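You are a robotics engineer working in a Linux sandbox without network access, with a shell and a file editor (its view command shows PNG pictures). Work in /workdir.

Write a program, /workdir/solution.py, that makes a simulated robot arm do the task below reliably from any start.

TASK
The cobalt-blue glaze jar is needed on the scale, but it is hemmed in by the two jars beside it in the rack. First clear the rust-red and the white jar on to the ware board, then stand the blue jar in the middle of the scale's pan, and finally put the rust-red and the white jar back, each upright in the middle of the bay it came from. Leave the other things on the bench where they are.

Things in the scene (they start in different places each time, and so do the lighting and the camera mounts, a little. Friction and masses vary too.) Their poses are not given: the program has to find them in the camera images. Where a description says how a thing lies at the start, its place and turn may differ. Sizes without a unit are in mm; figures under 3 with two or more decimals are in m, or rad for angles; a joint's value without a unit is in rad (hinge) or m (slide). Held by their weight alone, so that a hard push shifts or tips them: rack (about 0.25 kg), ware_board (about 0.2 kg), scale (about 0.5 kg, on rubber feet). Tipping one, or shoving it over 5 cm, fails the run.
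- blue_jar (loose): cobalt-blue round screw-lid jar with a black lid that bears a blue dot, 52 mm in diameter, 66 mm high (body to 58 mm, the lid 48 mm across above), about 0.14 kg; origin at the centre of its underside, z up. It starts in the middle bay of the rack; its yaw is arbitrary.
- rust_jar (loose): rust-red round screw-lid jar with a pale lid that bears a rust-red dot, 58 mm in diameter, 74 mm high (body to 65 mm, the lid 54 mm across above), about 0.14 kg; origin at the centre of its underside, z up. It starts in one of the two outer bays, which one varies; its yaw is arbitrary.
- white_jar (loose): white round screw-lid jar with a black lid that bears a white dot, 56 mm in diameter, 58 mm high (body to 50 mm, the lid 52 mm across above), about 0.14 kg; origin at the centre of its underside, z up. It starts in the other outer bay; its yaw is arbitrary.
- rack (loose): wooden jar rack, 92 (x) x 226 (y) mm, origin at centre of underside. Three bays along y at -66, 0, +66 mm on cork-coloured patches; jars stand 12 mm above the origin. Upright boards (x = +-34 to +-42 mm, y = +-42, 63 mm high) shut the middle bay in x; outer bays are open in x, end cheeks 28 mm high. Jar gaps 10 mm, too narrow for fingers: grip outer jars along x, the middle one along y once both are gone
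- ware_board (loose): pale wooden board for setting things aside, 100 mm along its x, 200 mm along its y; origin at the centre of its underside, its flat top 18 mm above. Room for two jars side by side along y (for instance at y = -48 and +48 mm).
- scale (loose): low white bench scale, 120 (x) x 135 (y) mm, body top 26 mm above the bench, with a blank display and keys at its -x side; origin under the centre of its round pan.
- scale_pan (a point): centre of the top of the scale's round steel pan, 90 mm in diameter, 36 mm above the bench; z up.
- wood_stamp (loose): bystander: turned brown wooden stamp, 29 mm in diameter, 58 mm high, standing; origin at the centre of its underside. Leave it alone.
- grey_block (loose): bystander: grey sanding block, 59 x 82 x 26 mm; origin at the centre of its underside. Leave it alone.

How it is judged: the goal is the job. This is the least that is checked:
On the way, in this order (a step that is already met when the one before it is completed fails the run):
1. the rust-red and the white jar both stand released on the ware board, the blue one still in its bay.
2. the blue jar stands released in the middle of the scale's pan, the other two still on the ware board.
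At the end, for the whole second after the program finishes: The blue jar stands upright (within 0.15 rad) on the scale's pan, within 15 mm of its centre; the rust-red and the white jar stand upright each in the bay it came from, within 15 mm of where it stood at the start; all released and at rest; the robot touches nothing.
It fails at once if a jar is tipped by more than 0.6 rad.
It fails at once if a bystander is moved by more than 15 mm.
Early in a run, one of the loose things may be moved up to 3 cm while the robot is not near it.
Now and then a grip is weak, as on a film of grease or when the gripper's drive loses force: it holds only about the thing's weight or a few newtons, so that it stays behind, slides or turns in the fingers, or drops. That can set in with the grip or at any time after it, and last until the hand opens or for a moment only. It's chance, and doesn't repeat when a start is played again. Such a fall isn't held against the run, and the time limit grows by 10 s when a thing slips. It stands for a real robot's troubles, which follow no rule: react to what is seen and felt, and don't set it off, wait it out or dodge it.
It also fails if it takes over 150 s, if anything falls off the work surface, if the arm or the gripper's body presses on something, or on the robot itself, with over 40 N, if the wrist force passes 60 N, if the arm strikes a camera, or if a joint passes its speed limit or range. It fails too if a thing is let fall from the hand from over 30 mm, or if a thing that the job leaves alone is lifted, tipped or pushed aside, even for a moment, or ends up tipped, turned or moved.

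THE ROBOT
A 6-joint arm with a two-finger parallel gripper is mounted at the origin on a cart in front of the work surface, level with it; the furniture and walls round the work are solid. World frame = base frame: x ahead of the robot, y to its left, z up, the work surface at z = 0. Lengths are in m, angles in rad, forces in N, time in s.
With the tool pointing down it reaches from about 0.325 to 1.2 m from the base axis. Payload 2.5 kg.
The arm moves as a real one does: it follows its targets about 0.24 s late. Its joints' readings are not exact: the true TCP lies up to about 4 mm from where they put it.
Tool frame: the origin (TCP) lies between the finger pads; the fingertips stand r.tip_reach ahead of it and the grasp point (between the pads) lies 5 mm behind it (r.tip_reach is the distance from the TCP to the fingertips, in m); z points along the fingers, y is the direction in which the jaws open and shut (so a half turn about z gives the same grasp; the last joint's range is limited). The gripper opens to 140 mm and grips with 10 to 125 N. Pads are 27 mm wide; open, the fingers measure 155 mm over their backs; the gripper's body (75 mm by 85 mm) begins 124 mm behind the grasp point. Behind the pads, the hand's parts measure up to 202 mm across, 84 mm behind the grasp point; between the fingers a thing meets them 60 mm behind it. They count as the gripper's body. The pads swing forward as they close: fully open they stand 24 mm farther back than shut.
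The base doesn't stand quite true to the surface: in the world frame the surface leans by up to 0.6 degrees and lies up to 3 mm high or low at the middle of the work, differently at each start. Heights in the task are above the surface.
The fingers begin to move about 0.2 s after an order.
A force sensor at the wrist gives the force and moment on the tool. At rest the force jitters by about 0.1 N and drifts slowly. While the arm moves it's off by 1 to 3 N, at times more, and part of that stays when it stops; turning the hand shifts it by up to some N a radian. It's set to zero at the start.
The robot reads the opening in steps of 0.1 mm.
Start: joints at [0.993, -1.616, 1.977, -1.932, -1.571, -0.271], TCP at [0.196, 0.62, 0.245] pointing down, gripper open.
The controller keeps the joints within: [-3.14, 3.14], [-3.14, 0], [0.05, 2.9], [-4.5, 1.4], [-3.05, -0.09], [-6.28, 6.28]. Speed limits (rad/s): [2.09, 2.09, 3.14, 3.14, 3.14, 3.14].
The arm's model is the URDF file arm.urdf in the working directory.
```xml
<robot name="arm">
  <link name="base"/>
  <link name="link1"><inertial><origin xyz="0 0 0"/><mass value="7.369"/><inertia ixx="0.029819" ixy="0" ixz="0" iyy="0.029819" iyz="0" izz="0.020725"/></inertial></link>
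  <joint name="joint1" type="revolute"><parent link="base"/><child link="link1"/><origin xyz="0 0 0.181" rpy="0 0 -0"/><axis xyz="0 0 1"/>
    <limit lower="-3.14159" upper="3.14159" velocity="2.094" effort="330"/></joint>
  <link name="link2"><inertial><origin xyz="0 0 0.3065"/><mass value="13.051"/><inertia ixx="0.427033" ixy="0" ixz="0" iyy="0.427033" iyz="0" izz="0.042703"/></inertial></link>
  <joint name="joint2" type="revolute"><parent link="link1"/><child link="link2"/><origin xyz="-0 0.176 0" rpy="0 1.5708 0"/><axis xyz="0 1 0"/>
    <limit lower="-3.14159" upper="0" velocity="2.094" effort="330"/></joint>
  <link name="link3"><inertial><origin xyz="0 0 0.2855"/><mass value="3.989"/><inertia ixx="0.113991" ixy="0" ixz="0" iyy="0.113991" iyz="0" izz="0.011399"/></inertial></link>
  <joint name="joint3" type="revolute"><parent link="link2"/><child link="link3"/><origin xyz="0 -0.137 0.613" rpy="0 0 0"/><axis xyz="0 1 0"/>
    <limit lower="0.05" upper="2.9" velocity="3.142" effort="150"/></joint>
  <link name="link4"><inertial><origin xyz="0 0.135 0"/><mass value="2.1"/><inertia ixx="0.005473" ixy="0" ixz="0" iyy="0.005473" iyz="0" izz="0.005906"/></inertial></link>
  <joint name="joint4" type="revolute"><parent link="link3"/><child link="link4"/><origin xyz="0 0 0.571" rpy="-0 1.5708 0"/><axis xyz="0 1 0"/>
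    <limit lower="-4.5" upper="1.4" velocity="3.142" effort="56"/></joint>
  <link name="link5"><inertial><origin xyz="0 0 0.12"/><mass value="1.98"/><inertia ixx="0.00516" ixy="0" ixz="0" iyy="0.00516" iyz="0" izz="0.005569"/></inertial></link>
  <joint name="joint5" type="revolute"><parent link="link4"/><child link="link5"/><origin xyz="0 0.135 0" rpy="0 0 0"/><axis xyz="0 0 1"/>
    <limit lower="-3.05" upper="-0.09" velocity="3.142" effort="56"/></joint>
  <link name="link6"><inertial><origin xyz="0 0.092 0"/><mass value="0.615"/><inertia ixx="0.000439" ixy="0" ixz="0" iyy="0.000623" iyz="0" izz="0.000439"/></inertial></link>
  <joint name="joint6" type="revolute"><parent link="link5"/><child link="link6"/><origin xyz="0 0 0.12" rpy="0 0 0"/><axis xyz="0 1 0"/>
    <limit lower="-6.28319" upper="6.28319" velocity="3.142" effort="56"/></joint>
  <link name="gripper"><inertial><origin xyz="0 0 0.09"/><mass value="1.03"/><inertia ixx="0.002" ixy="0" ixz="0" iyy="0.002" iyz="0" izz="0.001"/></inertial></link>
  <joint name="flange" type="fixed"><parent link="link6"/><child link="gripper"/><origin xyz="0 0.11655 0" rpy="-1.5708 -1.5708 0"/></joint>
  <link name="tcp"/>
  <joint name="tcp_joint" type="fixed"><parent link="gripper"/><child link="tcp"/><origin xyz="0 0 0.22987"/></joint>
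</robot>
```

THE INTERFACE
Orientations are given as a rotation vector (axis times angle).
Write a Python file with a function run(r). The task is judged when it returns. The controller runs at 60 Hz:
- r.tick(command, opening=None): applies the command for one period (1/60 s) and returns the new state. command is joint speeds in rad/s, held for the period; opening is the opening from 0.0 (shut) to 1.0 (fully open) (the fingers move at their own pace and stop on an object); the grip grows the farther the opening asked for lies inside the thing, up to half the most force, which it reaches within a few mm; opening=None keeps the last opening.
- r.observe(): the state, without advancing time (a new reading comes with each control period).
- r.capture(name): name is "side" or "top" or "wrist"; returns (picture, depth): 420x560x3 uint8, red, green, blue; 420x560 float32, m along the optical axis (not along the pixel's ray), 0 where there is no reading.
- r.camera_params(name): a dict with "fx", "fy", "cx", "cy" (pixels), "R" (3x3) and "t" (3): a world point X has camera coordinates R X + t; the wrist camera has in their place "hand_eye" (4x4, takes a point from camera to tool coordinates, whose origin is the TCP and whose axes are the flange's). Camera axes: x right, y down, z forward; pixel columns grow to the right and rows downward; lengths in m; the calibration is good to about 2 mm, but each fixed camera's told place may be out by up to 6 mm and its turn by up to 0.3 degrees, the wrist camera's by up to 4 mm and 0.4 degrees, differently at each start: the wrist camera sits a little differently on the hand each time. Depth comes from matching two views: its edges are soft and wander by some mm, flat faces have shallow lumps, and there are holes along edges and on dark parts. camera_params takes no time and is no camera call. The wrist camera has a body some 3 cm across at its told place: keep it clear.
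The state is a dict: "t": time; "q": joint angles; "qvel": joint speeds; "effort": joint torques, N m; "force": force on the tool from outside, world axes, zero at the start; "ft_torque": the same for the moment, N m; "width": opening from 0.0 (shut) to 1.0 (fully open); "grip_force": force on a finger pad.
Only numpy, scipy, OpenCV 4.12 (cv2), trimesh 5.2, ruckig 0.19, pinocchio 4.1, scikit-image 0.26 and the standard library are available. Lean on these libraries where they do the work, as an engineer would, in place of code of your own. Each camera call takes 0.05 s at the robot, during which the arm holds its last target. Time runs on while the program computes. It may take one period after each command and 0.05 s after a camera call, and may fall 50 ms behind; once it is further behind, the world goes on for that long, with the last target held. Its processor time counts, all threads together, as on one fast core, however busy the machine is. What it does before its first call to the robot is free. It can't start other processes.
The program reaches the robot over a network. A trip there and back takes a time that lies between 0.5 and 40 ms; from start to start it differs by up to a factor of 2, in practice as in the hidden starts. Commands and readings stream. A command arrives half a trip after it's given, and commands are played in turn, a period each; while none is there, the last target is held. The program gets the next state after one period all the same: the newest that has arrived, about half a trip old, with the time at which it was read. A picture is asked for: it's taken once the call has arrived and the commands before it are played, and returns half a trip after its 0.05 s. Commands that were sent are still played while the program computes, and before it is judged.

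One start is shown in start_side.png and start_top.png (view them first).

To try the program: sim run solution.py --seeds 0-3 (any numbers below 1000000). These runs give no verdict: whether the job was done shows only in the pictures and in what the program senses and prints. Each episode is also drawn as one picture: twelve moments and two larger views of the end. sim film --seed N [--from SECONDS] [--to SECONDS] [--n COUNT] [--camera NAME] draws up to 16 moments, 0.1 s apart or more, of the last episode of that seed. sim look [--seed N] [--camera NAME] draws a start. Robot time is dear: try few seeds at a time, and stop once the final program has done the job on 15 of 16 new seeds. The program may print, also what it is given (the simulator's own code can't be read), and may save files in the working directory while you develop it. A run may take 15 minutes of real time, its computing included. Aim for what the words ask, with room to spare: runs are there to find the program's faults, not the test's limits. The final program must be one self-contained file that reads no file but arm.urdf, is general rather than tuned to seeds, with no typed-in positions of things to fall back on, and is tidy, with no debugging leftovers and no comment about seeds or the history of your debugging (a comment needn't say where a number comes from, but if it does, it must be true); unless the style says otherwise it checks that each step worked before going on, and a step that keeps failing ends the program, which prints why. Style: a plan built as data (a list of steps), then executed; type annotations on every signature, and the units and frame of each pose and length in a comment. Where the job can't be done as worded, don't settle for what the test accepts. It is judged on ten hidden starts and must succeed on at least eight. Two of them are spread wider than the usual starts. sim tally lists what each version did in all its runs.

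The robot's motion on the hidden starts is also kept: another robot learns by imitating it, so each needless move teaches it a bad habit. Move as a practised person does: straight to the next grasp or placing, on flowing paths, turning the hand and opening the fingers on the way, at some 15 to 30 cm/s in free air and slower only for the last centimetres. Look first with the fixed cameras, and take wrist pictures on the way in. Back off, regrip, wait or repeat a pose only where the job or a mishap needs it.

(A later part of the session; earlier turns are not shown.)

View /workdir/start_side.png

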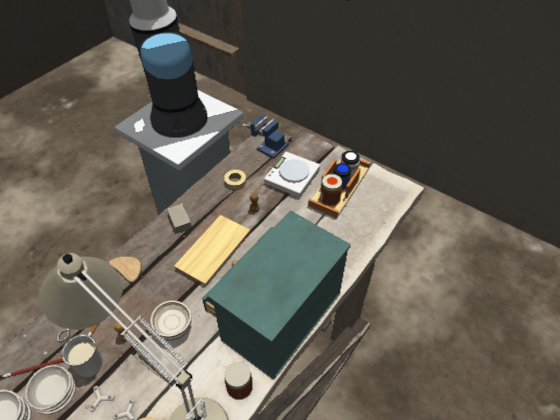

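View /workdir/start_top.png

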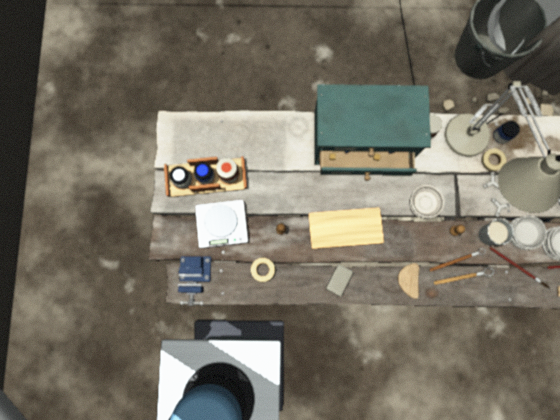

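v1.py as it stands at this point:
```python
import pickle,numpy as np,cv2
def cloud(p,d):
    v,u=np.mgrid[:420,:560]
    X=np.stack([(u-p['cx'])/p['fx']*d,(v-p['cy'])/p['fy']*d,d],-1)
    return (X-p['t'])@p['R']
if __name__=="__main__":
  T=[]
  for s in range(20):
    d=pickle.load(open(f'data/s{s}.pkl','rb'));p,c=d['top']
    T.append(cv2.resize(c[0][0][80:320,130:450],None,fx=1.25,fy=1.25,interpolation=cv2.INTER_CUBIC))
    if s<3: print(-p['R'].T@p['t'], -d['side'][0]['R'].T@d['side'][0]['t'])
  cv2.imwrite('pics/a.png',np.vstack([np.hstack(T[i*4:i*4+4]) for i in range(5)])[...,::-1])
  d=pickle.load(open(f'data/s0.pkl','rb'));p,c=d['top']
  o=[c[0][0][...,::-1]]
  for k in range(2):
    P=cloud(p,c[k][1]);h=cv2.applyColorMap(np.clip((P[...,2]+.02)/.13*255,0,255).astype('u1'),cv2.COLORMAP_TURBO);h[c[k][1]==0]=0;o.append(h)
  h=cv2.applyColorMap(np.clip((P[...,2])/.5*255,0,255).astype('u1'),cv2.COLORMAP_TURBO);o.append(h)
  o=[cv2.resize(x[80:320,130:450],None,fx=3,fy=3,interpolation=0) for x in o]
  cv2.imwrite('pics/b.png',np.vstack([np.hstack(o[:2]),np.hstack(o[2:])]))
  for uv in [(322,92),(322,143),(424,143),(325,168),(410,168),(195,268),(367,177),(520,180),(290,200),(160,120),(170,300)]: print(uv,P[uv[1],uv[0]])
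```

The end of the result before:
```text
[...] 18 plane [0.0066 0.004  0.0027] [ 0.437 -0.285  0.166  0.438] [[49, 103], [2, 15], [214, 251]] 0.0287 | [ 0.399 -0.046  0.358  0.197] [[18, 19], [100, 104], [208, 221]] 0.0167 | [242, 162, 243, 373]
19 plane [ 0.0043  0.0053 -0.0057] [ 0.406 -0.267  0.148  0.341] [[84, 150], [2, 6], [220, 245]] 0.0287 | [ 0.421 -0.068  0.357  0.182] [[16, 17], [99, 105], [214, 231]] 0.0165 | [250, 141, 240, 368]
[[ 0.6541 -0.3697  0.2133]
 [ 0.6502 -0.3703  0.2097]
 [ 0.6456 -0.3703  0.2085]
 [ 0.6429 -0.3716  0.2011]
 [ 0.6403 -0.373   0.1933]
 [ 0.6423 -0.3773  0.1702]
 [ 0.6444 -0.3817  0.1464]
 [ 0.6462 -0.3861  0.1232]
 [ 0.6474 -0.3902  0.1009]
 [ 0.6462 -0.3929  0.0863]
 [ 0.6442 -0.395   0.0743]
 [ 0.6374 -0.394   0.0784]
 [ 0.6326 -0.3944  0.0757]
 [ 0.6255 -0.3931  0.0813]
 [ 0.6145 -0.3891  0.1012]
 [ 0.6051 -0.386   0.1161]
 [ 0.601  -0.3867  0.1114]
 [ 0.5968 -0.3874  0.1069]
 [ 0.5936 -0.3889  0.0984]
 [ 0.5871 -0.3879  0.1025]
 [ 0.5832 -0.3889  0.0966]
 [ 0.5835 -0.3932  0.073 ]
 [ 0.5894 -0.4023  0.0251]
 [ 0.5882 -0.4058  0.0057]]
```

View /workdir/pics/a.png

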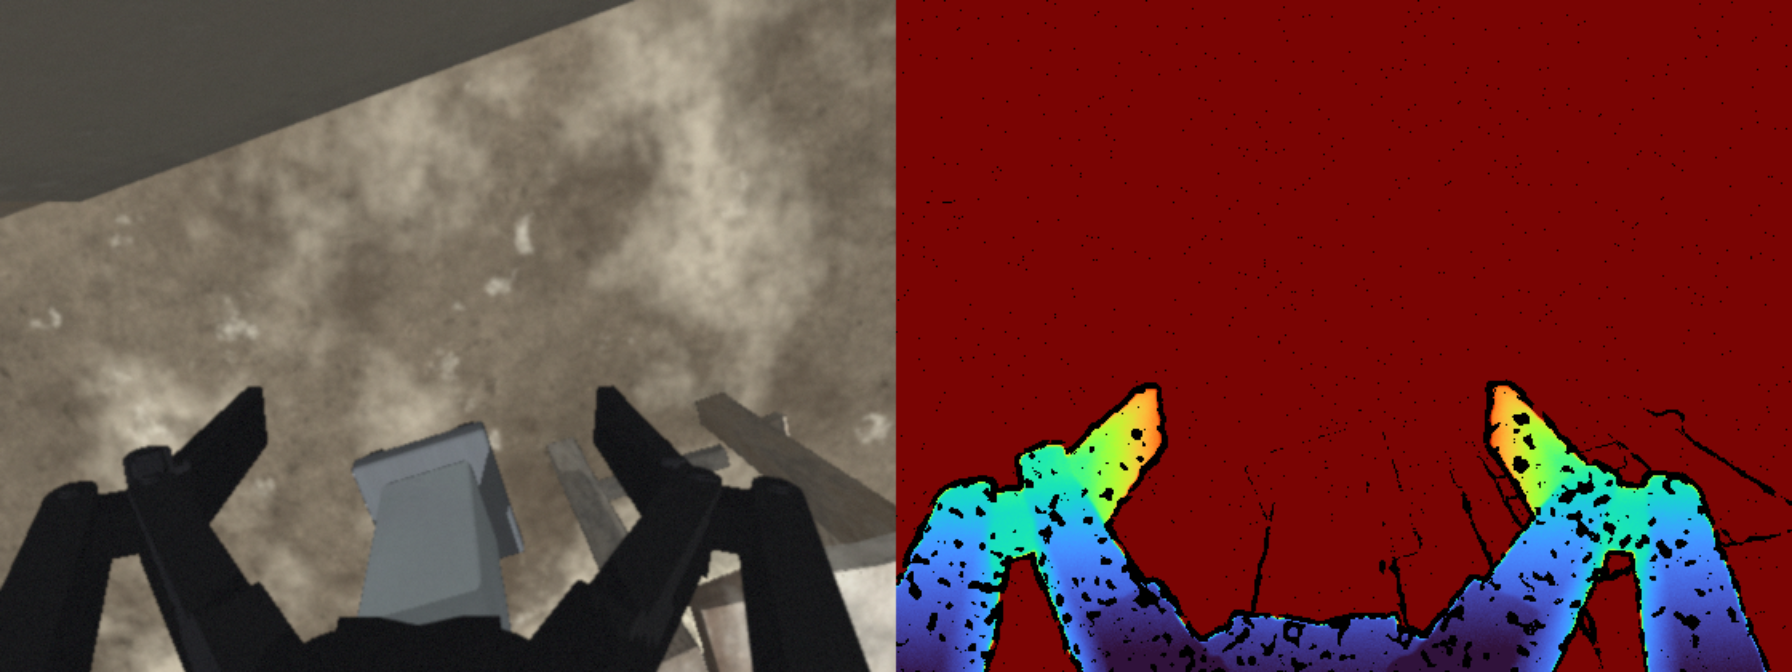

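```bash
cd /workdir; cat > v3.py <<'E'
import pickle,numpy as np,cv2
from v1 import cloud
np.set_printoptions(precision=4,suppress=True,linewidth=170)
d=pickle.load(open(f'data/s0.pkl','rb'));p,c=d['top'];im,de=c[0];P=cloud(p,de)
for uv in [(202,152),(226,157),(250,162),(324,215),(224,218)]: print(P[uv[1],uv[0]])
E
python3 v3.py
cat > exp.py <<'E'
import numpy as np,pickle,pinocchio as pin,cv2
def run(r):
    m=pin.buildModelFromUrdf('arm.urdf');dd=m.createData();F=m.getFrameId('tcp')
    L=[];C=[];S={}
    pt=r.camera_params('top');im,de=r.capture('top')
    def px(u,v):
        d=np.median(de[v-1:v+2,u-1:u+2]);return (np.array([(u-pt['cx'])/pt['fx']*d,(v-pt['cy'])/pt['fy']*d,d])-pt['t'])@pt['R']
    J=px(202,152);B=px(324,215)
    q=r.observe()['q'].copy()
    def fk(q): pin.framesForwardKinematics(m,dd,q);return dd.oMf[F].copy()
    T=fk(q);pose=np.r_[T.translation,np.arctan2(T.rotation[1,0],T.rotation[0,0])]
    def tick(p,o=None):
        nonlocal q
        c,s=np.cos(p[3]),np.sin(p[3]);G=pin.SE3(np.array([[c,s,0],[s,-c,0],[0,0,-1.]]),p[:3].copy());n=q.copy()
        for i in range(3): n=n+np.linalg.solve(pin.computeFrameJacobian(m,dd,n,F),pin.log6(fk(n).actInv(G)).vector)
        s=r.tick((n-q)*60,o);q=n;L.append((p.copy(),fk(s['q']).translation.copy(),s));return s
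    def cap():
        a=r.observe();c=r.capture('wrist');C.append((len(L),a,r.observe(),c))
    def go(g,T,o=None,caps=()):
        nonlocal pose
        g=np.array(g);N=int(T*60)
        for i in range(1,N+1):
            u=i/N;tick(pose+(g-pose)*(10*u**3-15*u**4+6*u**5),o)
            if i in [int(c*N) for c in caps]:cap()
        pose=g
    y=1.57-.15
    go([J[0],J[1],.15,y],3.5,.63,(.7,.8,.9));go(pose,.8,None,(1,))
    go([J[0],J[1],.05,y],1);go(pose,.5,None,(1,));go(pose,1.2,.05/.14,(1,))
    go([J[0],J[1],.15,y],1);go([B[0],B[1],.15,y],2.2,None,(.75,.9));go(pose,.6,None,(1,));go([B[0],B[1],.068,y],1)
    f0=None
    for i in range(120):
        pose=pose-[0,0,.015/60,0];s=tick(pose)
        if i==15:f0=s['force'][2]
        if f0 is not None and s['force'][2]-f0>3:break
    print(len(L));go(pose,.7);go(pose,1,.63,(1,));go(pose+[0,0,.1,0],1);go(pose,.5)
    pickle.dump((L,C,r.camera_params('wrist')),open('data/exp.pkl','wb'))
E
sim run exp.py --seeds 0; python3 -c "import matplotlib"
```

```text
[0.6479 0.0618 0.0876]
[ 0.6356 -0.0021  0.0825]
[ 0.6239 -0.0662  0.0751]
[ 0.275  -0.1481  1.3494]
[0.4784 0.0056 0.0295]
seed 0: ran (18.22 s, 0.05 s of it while the program computed)
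  peaks (forces smoothed over 0.04 s; joint_speed as a share of its limit): {'wrist_N': 58.69, 'joint_speed': 0.33}
  printed:
    777
seed 0 drawn, picture: /workdir/pics/film_21_0.png
1 run
Traceback (most recent call last):
  File "<string>", line 1, in <module>
    import matplotlib
ModuleNotFoundError: No module named 'matplotlib'
```

```bash
cd /workdir; cat > v4.py <<'E'
import pickle,numpy as np,cv2
np.set_printoptions(precision=4,suppress=True,linewidth=170)
L,C,p=pickle.load(open('data/exp.pkl','rb'))
for n,a,b,c in C: print(n,a['t'],b['t'],[L[n+i][2]['t'] for i in range(4)])
def pr(rg):
  for i in rg:
    c,a,s=L[i];print(i,s['t'],(c[:3]*1e3).round(1),(a*1e3).round(2),s['force'].round(2),round(s['width']*140,1),round(s['grip_force'],1))
pr(range(0,140,12));pr(range(140,180,2));pr(range(300,600,6));pr(range(700,770,4));pr(range(770,830,2));pr(range(830,900,5))
o=[c[0][...,::-1] for *_,c in C]
for k in (3,8):
  de=C[k][3][1];h=cv2.applyColorMap(np.clip((de-.15)/.3*255,0,255).astype('u1'),cv2.COLORMAP_TURBO);h[de==0]=0;o.append(h)
cv2.imwrite('pics/a.png',np.vstack([np.hstack(o[i*3:i*3+3]) for i in range(4)]))
E
python3 v4.py
```

View /workdir/pics/a.png

```text
147 2.5083 2.575 [2.5917, 2.6083, 2.625, 2.6417]
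168 2.925 2.9917 [3.0083, 3.025, 3.0417, 3.0583]
189 3.3417 3.4083 [3.425, 3.4417, 3.4583, 3.475]
258 4.5583 4.625 [4.6417, 4.6583, 4.675, 4.6917]
348 6.125 6.1833 [6.2, 6.2167, 6.2333, 6.25]
420 7.3833 7.45 [7.4667, 7.4833, 7.5, 7.5167]
579 10.1 10.1667 [10.1833, 10.2, 10.2167, 10.2333]
598 10.4833 10.55 [10.5667, 10.5833, 10.6, 10.6167]
648 11.3833 11.45 [11.4667, 11.4833, 11.5, 11.5167]
879 15.3 15.3667 [15.3833, 15.4, 15.4167, 15.4333]
0 0.075 [196.3 619.7 245.2] [196.32 619.66 245.21] [-0.04  0.   -0.19] 140.0 0.0
12 0.275 [197.3 618.5 245. ] [196.38 619.6  245.21] [-0.01  0.04  0.05] 140.0 0.0
24 0.475 [202.6 611.8 243.9] [197.47 618.25 244.96] [-0.1  -0.   -0.68] 92.7 0.0
36 0.675 [214.9 596.6 241.3] [202.28 612.34 243.97] [-0.92  0.68  0.26] 88.2 0.0
48 0.875 [235.4 571.2 237. ] [213.34 598.81 241.69] [-0.53  0.59 -0.19] 88.2 0.0
60 1.075 [264.2 535.5 230.9] [232.29 575.78 237.8 ] [-0.74  1.13  0.16] 88.2 0.0
72 1.275 [300.6 490.4 223.2] [259.54 542.76 232.24] [-0.86  0.45  0.11] 88.2 0.0
84 1.475 [343.  437.8 214.2] [294.45 500.39 225.01] [-0.43  0.65  0.13] 88.2 0.0
96 1.675 [389.5 380.2 204.4] [335.63 450.3  216.38] [-0.59 -0.11  0.05] 88.2 0.0
108 1.875 [437.6 320.5 194.2] [381.04 394.83 206.78] [-0.05  0.15  0.09] 88.2 0.0
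120 2.075 [484.9 261.9 184.2] [428.37 336.62 196.71] [-0.06  0.1  -0.32] 88.2 0.0
132 2.275 [529.  207.3 174.9] [475.24 278.55 186.8 ] [0.64 0.72 0.4 ] 88.2 0.0
140 2.4083 [555.4 174.5 169.3] [505.05 241.31 180.54] [ 0.66 -0.07 -0.39] 88.2 0.0
142 2.4417 [561.6 166.9 168. ] [512.22 232.31 179.01] [-0.04  0.77 -0.91] 88.2 0.0
144 2.475 [567.6 159.5 166.7] [519.28 223.45 177.54] [-0.54  0.19 -0.34] 88.2 0.0
146 2.5083 [573.4 152.3 165.5] [526.18 214.77 176.07] [-0.83 -0.7  -0.78] 88.2 0.0
148 2.6083 [578.9 145.4 164.4] [545.68 190.11 171.95] [ 0.93 -1.4  -0.59] 88.2 0.0
150 2.6417 [584.3 138.8 163.2] [551.05 183.14 170.75] [ 0.69 -0.84 -0.54] 88.2 0.0
152 2.675 [589.4 132.4 162.1] [555.86 176.81 169.68] [ 0.34  0.02 -0.47] 88.2 0.0
154 2.7083 [594.4 126.3 161.1] [560.46 170.81 168.65] [-0.3   0.51 -0.64] 88.2 0.0
156 2.7417 [599.1 120.5 160.1] [565.02 164.92 167.65] [ 0.06  0.87 -1.12] 88.2 0.0
158 2.775 [603.5 114.9 159.2] [569.61 159.06 166.68] [ 0.33  0.45 -1.17] 88.2 0.0
160 2.8083 [607.8 109.7 158.3] [574.22 153.2  165.71] [ 0.02  0.14 -0.24] 88.2 0.0
162 2.8417 [611.8 104.7 157.4] [578.85 147.37 164.73] [-0.14 -0.09 -0.01] 88.2 0.0
164 2.875 [615.5 100.1 156.6] [583.44 141.58 163.75] [ 0.14 -0.39 -0.24] 88.2 0.0
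166 2.9083 [619.1  95.7 155.9] [587.99 135.88 162.8 ] [ 0.3  -0.55 -0.2 ] 88.2 0.0
168 3.0083 [622.4  91.6 155.2] [600.9  119.64 160.05] [-0.44 -1.49  0.15] 88.2 0.0
170 3.0417 [625.4  87.8 154.5] [604.59 114.92 159.23] [ 0.41 -0.69  0.43] 88.2 0.0
172 3.075 [628.2  84.3 153.9] [607.84 110.76 158.52] [0.28 0.21 0.24] 88.2 0.0
174 3.1083 [630.8  81.1 153.4] [610.79 106.94 157.85] [ 0.58  0.7  -0.13] 88.2 0.0
176 3.1417 [633.2  78.1 152.9] [613.63 103.3  157.22] [-0.08 -0.07 -0.01] 88.2 0.0
178 3.175 [635.4  75.5 152.4] [616.38  99.79 156.62] [-0.37 -0.08 -0.56] 88.2 0.0
300 5.3417 [646.8  61.3  64.2] [647.38  61.16 103.66] [-0.09 -0.01  0.4 ] 88.2 0.0
306 5.4417 [646.8  61.3  54.6] [647.31  61.17  87.49] [-0.5   0.09  0.15] 88.2 0.0
312 5.5417 [646.8  61.3  50.5] [647.19  61.18  73.36] [-0.08  0.03 -0.22] 88.2 0.0
318 5.6417 [646.8  61.3  50. ] [646.95  61.22  62.84] [-0.55  0.07 -0.7 ] 88.2 0.0
324 5.7417 [646.8  61.3  50. ] [646.79  61.24  56.38] [ 0.24 -0.07  0.02] 88.2 0.0
330 5.8417 [646.8  61.3  50. ] [646.77  61.25  53.04] [ 0.24 -0.12 -0.3 ] 88.2 0.0
336 5.9417 [646.8  61.3  50. ] [646.79  61.26  51.42] [ 0.04  0.06 -0.18] 88.2 0.0
342 6.0417 [646.8  61.3  50. ] [646.81  61.25  50.66] [ 0.03 -0.02  0.08] 88.2 0.0
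348 6.2 [646.8  61.3  50. ] [646.82  61.25  50.19] [-0.04  0.21  0.08] 88.2 0.0
354 6.3 [646.8  61.3  50. ] [646.82  61.25  50.08] [-0.19  0.08  0.  ] 88.2 0.0
360 6.4 [646.8  61.3  50. ] [646.81  61.26  50.03] [-0.13 -0.   -0.09] 88.2 0.0
366 6.5 [646.8  61.3  50. ] [646.82  61.25  50.01] [-0.72  0.43  2.63] 65.8 1.3
372 6.6 [646.8  61.3  50. ] [647.38  61.16  50.52] [0.55 0.3  6.3 ] 54.7 62.9
378 6.7 [646.8  61.3  50. ] [647.39  61.18  50.51] [0.06 0.39 6.4 ] 54.7 63.0
384 6.8 [646.8  61.3  50. ] [647.38  61.17  50.52] [0.11 0.46 6.7 ] 54.7 63.0
390 6.9 [646.8  61.3  50. ] [647.38  61.17  50.51] [-0.16  0.1   6.7 ] 54.7 63.0
396 7.0 [646.8  61.3  50. ] [647.39  61.17  50.52] [0.05 0.7  6.47] 54.7 63.0
402 7.1 [646.8  61.3  50. ] [647.38  61.17  50.51] [0.06 0.58 6.45] 54.7 63.0
408 7.2 [646.8  61.3  50. ] [647.38  61.17  50.52] [0.08 0.52 6.34] 54.7 63.0
414 7.3 [646.8  61.3  50. ] [647.38  61.17  50.52] [0.11 0.44 6.46] 54.7 63.0
420 7.4667 [646.8  61.3  50. ] [647.39  61.17  50.52] [0.07 0.13 6.53] 54.7 63.0
426 7.5667 [646.8  61.3  51.3] [647.39  61.17  50.53] [0.25 0.31 6.2 ] 54.7 63.0
432 7.6667 [646.8  61.3  57.2] [647.11  61.2   50.64] [-0.    0.24 -1.57] 54.7 62.4
438 7.7667 [646.8  61.3  68.6] [646.59  61.28  52.19] [-0.15  0.24 -2.16] 54.7 62.5
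444 7.8667 [646.8  61.3  84.7] [646.52  61.29  57.39] [ 0.    0.08 -2.07] 54.7 62.5
450 7.9667 [646.8  61.3 103.1] [646.61  61.28  66.83] [-0.29  0.07 -2.27] 54.7 62.5
456 8.0667 [646.8  61.3 121.1] [646.81  61.25  80.15] [-0.55  0.65 -2.04] 54.7 62.5
462 8.1667 [646.8  61.3 135.8] [647.06  61.2   95.91] [-0.89  0.02 -1.48] 54.7 62.5
468 8.2667 [646.8  61.3 145.4] [647.24  61.18 112.02] [ 0.09  0.27 -1.41] 54.7 62.5
474 8.3667 [646.8  61.3 149.5] [647.32  61.18 126.27] [-0.41 -0.7  -1.21] 54.7 62.5
480 8.4667 [646.8  61.3 150. ] [647.26  61.18 136.88] [-0.55 -0.08 -0.82] 54.7 62.5
486 8.5667 [646.6  60.8 150. ] [647.11  61.21 143.38] [ 0.14  0.07 -1.34] 54.7 62.5
492 8.6667 [645.5  58.6 150. ] [646.88  61.12 146.76] [-0.2  -0.22 -1.6 ] 54.7 62.5
498 8.7667 [643.1  53.4 150. ] [646.42  60.37 148.42] [ 0.35  0.38 -1.67] 54.7 62.5
504 8.8667 [638.9  44.8 150. ] [645.28  58.14 149.19] [-0.12  0.63 -1.85] 54.7 62.5
510 8.9667 [632.9  32.2 150. ] [643.06  53.56 149.56] [-0.23  0.1  -0.98] 54.7 62.5
516 9.0667 [625.   15.8 150. ] [639.45  45.93 149.74] [-0.17  0.38 -1.43] 54.7 62.5
522 9.1667 [615.4  -4.2 150. ] [634.23  34.81 149.85] [ 0.43  0.7  -1.6 ] 54.7 62.5
528 9.2667 [604.2 -27.3 150. ] [627.26  20.06 149.86] [ 0.94  0.76 -1.4 ] 54.7 62.5
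534 9.3667 [591.9 -52.8 150. ] [618.8    1.78 149.99] [ 0.26  0.73 -1.55] 54.7 62.5
540 9.4667 [578.9 -80.  150. ] [608.8  -19.63 150.04] [ 0.33  0.04 -1.24] 54.7 62.5
546 9.5667 [ 565.4 -108.   150. ] [597.57 -43.64 150.07] [ 0.56  0.19 -1.21] 54.7 62.5
552 9.6667 [ 552.  -135.8  150. ] [585.38 -69.47 150.08] [ 0.2  -0.25 -0.72] 54.7 62.5
558 9.7667 [ 539.2 -162.6  150. ] [572.66 -96.36 150.07] [-0.36  0.75 -1.27] 54.7 62.5
564 9.8667 [ 527.2 -187.4  150. ] [ 559.8  -123.44  150.1 ] [-0.53 -0.08 -1.84] 54.7 62.5
570 9.9667 [ 516.6 -209.5  150. ] [ 547.08 -149.75  150.01] [-1.63  0.45 -2.47] 54.7 62.5
576 10.0667 [ 507.5 -228.4  150. ] [ 535.03 -174.57  149.97] [-0.1   0.32 -2.12] 54.7 62.5
582 10.2333 [ 500.2 -243.5  150. ] [ 517.76 -209.51  149.92] [-1.47 -0.16 -1.31] 54.7 62.5
588 10.3333 [ 494.8 -254.7  150. ] [ 510.36 -224.03  149.9 ] [ 0.15 -0.2  -2.  ] 54.7 62.5
594 10.4333 [ 491.2 -262.2  150. ] [ 503.96 -236.82  149.89] [ 0.06 -0.07 -1.51] 54.7 62.5
700 12.3333 [ 488.5 -267.9   69.1] [ 488.61 -268.08   90.62] [ 0.12  0.44 -1.22] 54.7 62.5
704 12.4 [ 488.5 -267.9   68.1] [ 488.54 -268.01   83.79] [-0.74  0.37 -2.36] 54.7 62.5
708 12.4667 [ 488.5 -267.9   67.8] [ 488.44 -267.9    78.39] [-0.39  0.77 -1.74] 54.7 62.5
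712 12.5333 [ 488.5 -267.9   66.8] [ 488.39 -267.85   74.58] [-0.15  0.87 -1.59] 54.7 62.5
716 12.6 [ 488.5 -267.9   65.8] [ 488.37 -267.83   71.86] [ 0.29  0.35 -1.38] 54.7 62.5
720 12.6667 [ 488.5 -267.9   64.8] [ 488.38 -267.83   69.84] [-0.56 -0.15 -1.57] 54.7 62.5
724 12.7333 [ 488.5 -267.9   63.8] [ 488.38 -267.83   68.25] [-0.42  0.04 -1.37] 54.7 62.5
728 12.8 [ 488.5 -267.9   62.8] [ 488.39 -267.84   66.9 ] [-0.13  0.39 -1.29] 54.7 62.5
732 12.8667 [ 488.5 -267.9   61.8] [ 488.39 -267.83   65.68] [-0.24 -0.03 -1.28] 54.7 62.5
736 12.9333 [ 488.5 -267.9   60.8] [ 488.39 -267.83   64.55] [-0.26  0.07 -1.41] 54.7 62.5
740 13.0 [ 488.5 -267.9   59.8] [ 488.4  -267.83   63.48] [ 0.05 -0.19 -1.37] 54.7 62.5
744 13.0667 [ 488.5 -267.9   58.8] [ 488.4  -267.84   62.44] [ 0.28  0.24 -1.24] 54.7 62.5
748 13.1333 [ 488.5 -267.9   57.7] [ 488.39 -267.84   61.41] [-0.25  0.15 -0.95] 54.7 62.5
752 13.2 [ 488.5 -267.9   56.7] [ 488.4  -267.83   60.39] [-0.07  0.14 -1.06] 54.7 62.5
756 13.2667 [ 488.5 -267.9   55.7] [ 488.39 -267.82   59.38] [-0.37  0.19 -1.47] 54.7 62.5
760 13.3333 [ 488.5 -267.9   54.7] [ 488.39 -267.83   58.38] [-0.35  0.04 -1.47] 54.7 62.5
764 13.4 [ 488.5 -267.9   53.7] [ 488.39 -267.83   57.38] [-0.31  0.07 -1.33] 54.7 62.5
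768 13.4667 [ 488.5 -267.9   52.7] [ 488.38 -267.82   56.36] [-0.43  0.38 -1.38] 54.7 62.5
770 13.5 [ 488.5 -267.9   52.2] [ 488.39 -267.83   55.88] [-0.31  0.2  -1.38] 54.7 62.5
772 13.5333 [ 488.5 -267.9   51.7] [ 488.38 -267.84   55.37] [-0.21  0.5  -1.53] 54.7 62.5
774 13.5667 [ 488.5 -267.9   51.2] [ 488.39 -267.84   54.88] [-0.55  0.23 -1.43] 54.7 62.5
776 13.6 [ 488.5 -267.9   50.7] [ 488.44 -267.88   54.44] [-2.48  2.24 15.4 ] 54.7 63.8
778 13.6333 [ 488.5 -267.9   50.7] [ 488.78 -268.26   54.38] [-2.49  2.26 19.85] 54.7 64.1
780 13.6667 [ 488.5 -267.9   50.7] [ 489.09 -268.62   54.3 ] [-3.11  3.15 27.43] 54.7 64.8
782 13.7 [ 488.5 -267.9   50.7] [ 489.39 -268.96   54.23] [-3.81  3.69 33.6 ] 54.7 65.3
784 13.7333 [ 488.5 -267.9   50.7] [ 489.65 -269.25   54.17] [-4.31  4.39 38.77] 54.7 65.7
786 13.7667 [ 488.5 -267.9   50.7] [ 489.89 -269.49   54.15] [-4.94  4.71 42.83] 54.7 66.0
788 13.8 [ 488.5 -267.9   50.7] [ 490.08 -269.7    54.11] [-5.43  4.73 45.78] 54.8 66.3
790 13.8333 [ 488.5 -267.9   50.7] [ 490.25 -269.88   54.09] [-5.82  5.1  48.07] 54.8 66.5
792 13.8667 [ 488.5 -267.9   50.7] [ 490.36 -270.     54.06] [-5.88  5.42 50.25] 54.8 66.6
794 13.9 [ 488.5 -267.9   50.7] [ 490.46 -270.12   54.05] [-6.08  5.58 51.79] 54.8 66.8
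796 13.9333 [ 488.5 -267.9   50.7] [ 490.54 -270.21   54.04] [-6.1   5.99 53.01] 54.8 66.9
798 13.9667 [ 488.5 -267.9   50.7] [ 490.6  -270.27   54.02] [-6.46  5.75 53.9 ] 54.8 66.9
800 14.0 [ 488.5 -267.9   50.7] [ 490.66 -270.32   54.02] [-6.21  6.09 54.54] 54.8 67.0
802 14.0333 [ 488.5 -267.9   50.7] [ 490.69 -270.38   54.02] [-6.49  6.19 55.1 ] 54.8 67.0
804 14.0667 [ 488.5 -267.9   50.7] [ 490.72 -270.41   54.02] [-6.46  6.16 55.41] 54.8 67.1
806 14.1 [ 488.5 -267.9   50.7] [ 490.75 -270.42   54.01] [-7.11  6.58 56.74] 54.8 67.1
808 14.1333 [ 488.5 -267.9   50.7] [ 490.75 -270.44   54.01] [-7.15  6.86 57.23] 54.8 67.2
810 14.1667 [ 488.5 -267.9   50.7] [ 490.75 -270.45   54.  ] [-7.53  7.19 57.86] 54.8 67.3
812 14.2 [ 488.5 -267.9   50.7] [ 490.74 -270.44   53.99] [-7.48  7.24 58.12] 54.8 67.3
814 14.2333 [ 488.5 -267.9   50.7] [ 490.77 -270.47   54.  ] [-6.48  5.99 56.43] 54.8 67.2
816 14.2667 [ 488.5 -267.9   50.7] [ 490.78 -270.47   53.99] [-7.39  6.3  57.39] 54.8 67.2
818 14.3 [ 488.5 -267.9   50.7] [ 490.79 -270.48   54.  ] [-7.02  6.78 57.55] 54.8 67.2
820 14.3333 [ 488.5 -267.9   50.7] [ 490.79 -270.49   53.99] [-7.16  6.77 57.64] 54.8 67.2
822 14.3667 [ 488.5 -267.9   50.7] [ 490.79 -270.47   53.99] [-7.46  6.83 57.89] 54.8 67.2
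824 14.4 [ 488.5 -267.9   50.7] [ 490.79 -270.48   54.  ] [-7.14  6.79 57.7 ] 54.8 67.2
826 14.4333 [ 488.5 -267.9   50.7] [ 490.78 -270.48   53.98] [-7.26  6.49 57.56] 54.8 67.2
828 14.4667 [ 488.5 -267.9   50.7] [ 490.79 -270.49   53.99] [-7.35  6.74 58.  ] 54.8 67.2
830 14.5 [ 488.5 -267.9   50.7] [ 490.79 -270.49   53.99] [-7.42  7.03 57.98] 54.8 67.2
835 14.5833 [ 488.5 -267.9   50.7] [ 489.38 -268.89   52.08] [-0.35  0.84 -1.38] 68.8 0.0
840 14.6667 [ 488.5 -267.9   50.7] [ 488.54 -267.99   50.92] [-0.11 -0.06  0.07] 87.4 0.0
845 14.75 [ 488.5 -267.9   50.7] [ 488.48 -267.92   50.77] [-0.19 -0.11 -0.06] 88.2 0.0
850 14.8333 [ 488.5 -267.9   50.7] [ 488.47 -267.93   50.75] [-0.31 -0.02 -0.14] 88.2 0.0
855 14.9167 [ 488.5 -267.9   50.7] [ 488.47 -267.91   50.74] [ 0.11 -0.09 -0.15] 88.2 0.0
860 15.0 [ 488.5 -267.9   50.7] [ 488.48 -267.93   50.74] [-0.1   0.01 -0.14] 88.2 0.0
865 15.0833 [ 488.5 -267.9   50.7] [ 488.47 -267.92   50.74] [-0.21  0.3  -0.08] 88.2 0.0
870 15.1667 [ 488.5 -267.9   50.7] [ 488.47 -267.91   50.74] [-0.17  0.09  0.01] 88.2 0.0
875 15.25 [ 488.5 -267.9   50.7] [ 488.47 -267.92   50.74] [-0.04  0.15  0.11] 88.2 0.0
880 15.4 [ 488.5 -267.9   50.8] [ 488.47 -267.92   50.74] [-0.08  0.07 -0.15] 88.2 0.0
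885 15.4833 [ 488.5 -267.9   52.1] [ 488.47 -267.92   50.75] [-0.26  0.17 -0.06] 88.2 0.0
890 15.5667 [ 488.5 -267.9   56.5] [ 488.45 -267.9    50.95] [ 0.1   0.03 -0.34] 88.2 0.0
895 15.65 [ 488.5 -267.9   64.9] [ 488.4  -267.85   52.08] [ 0.41 -0.39 -0.74] 88.2 0.0
```

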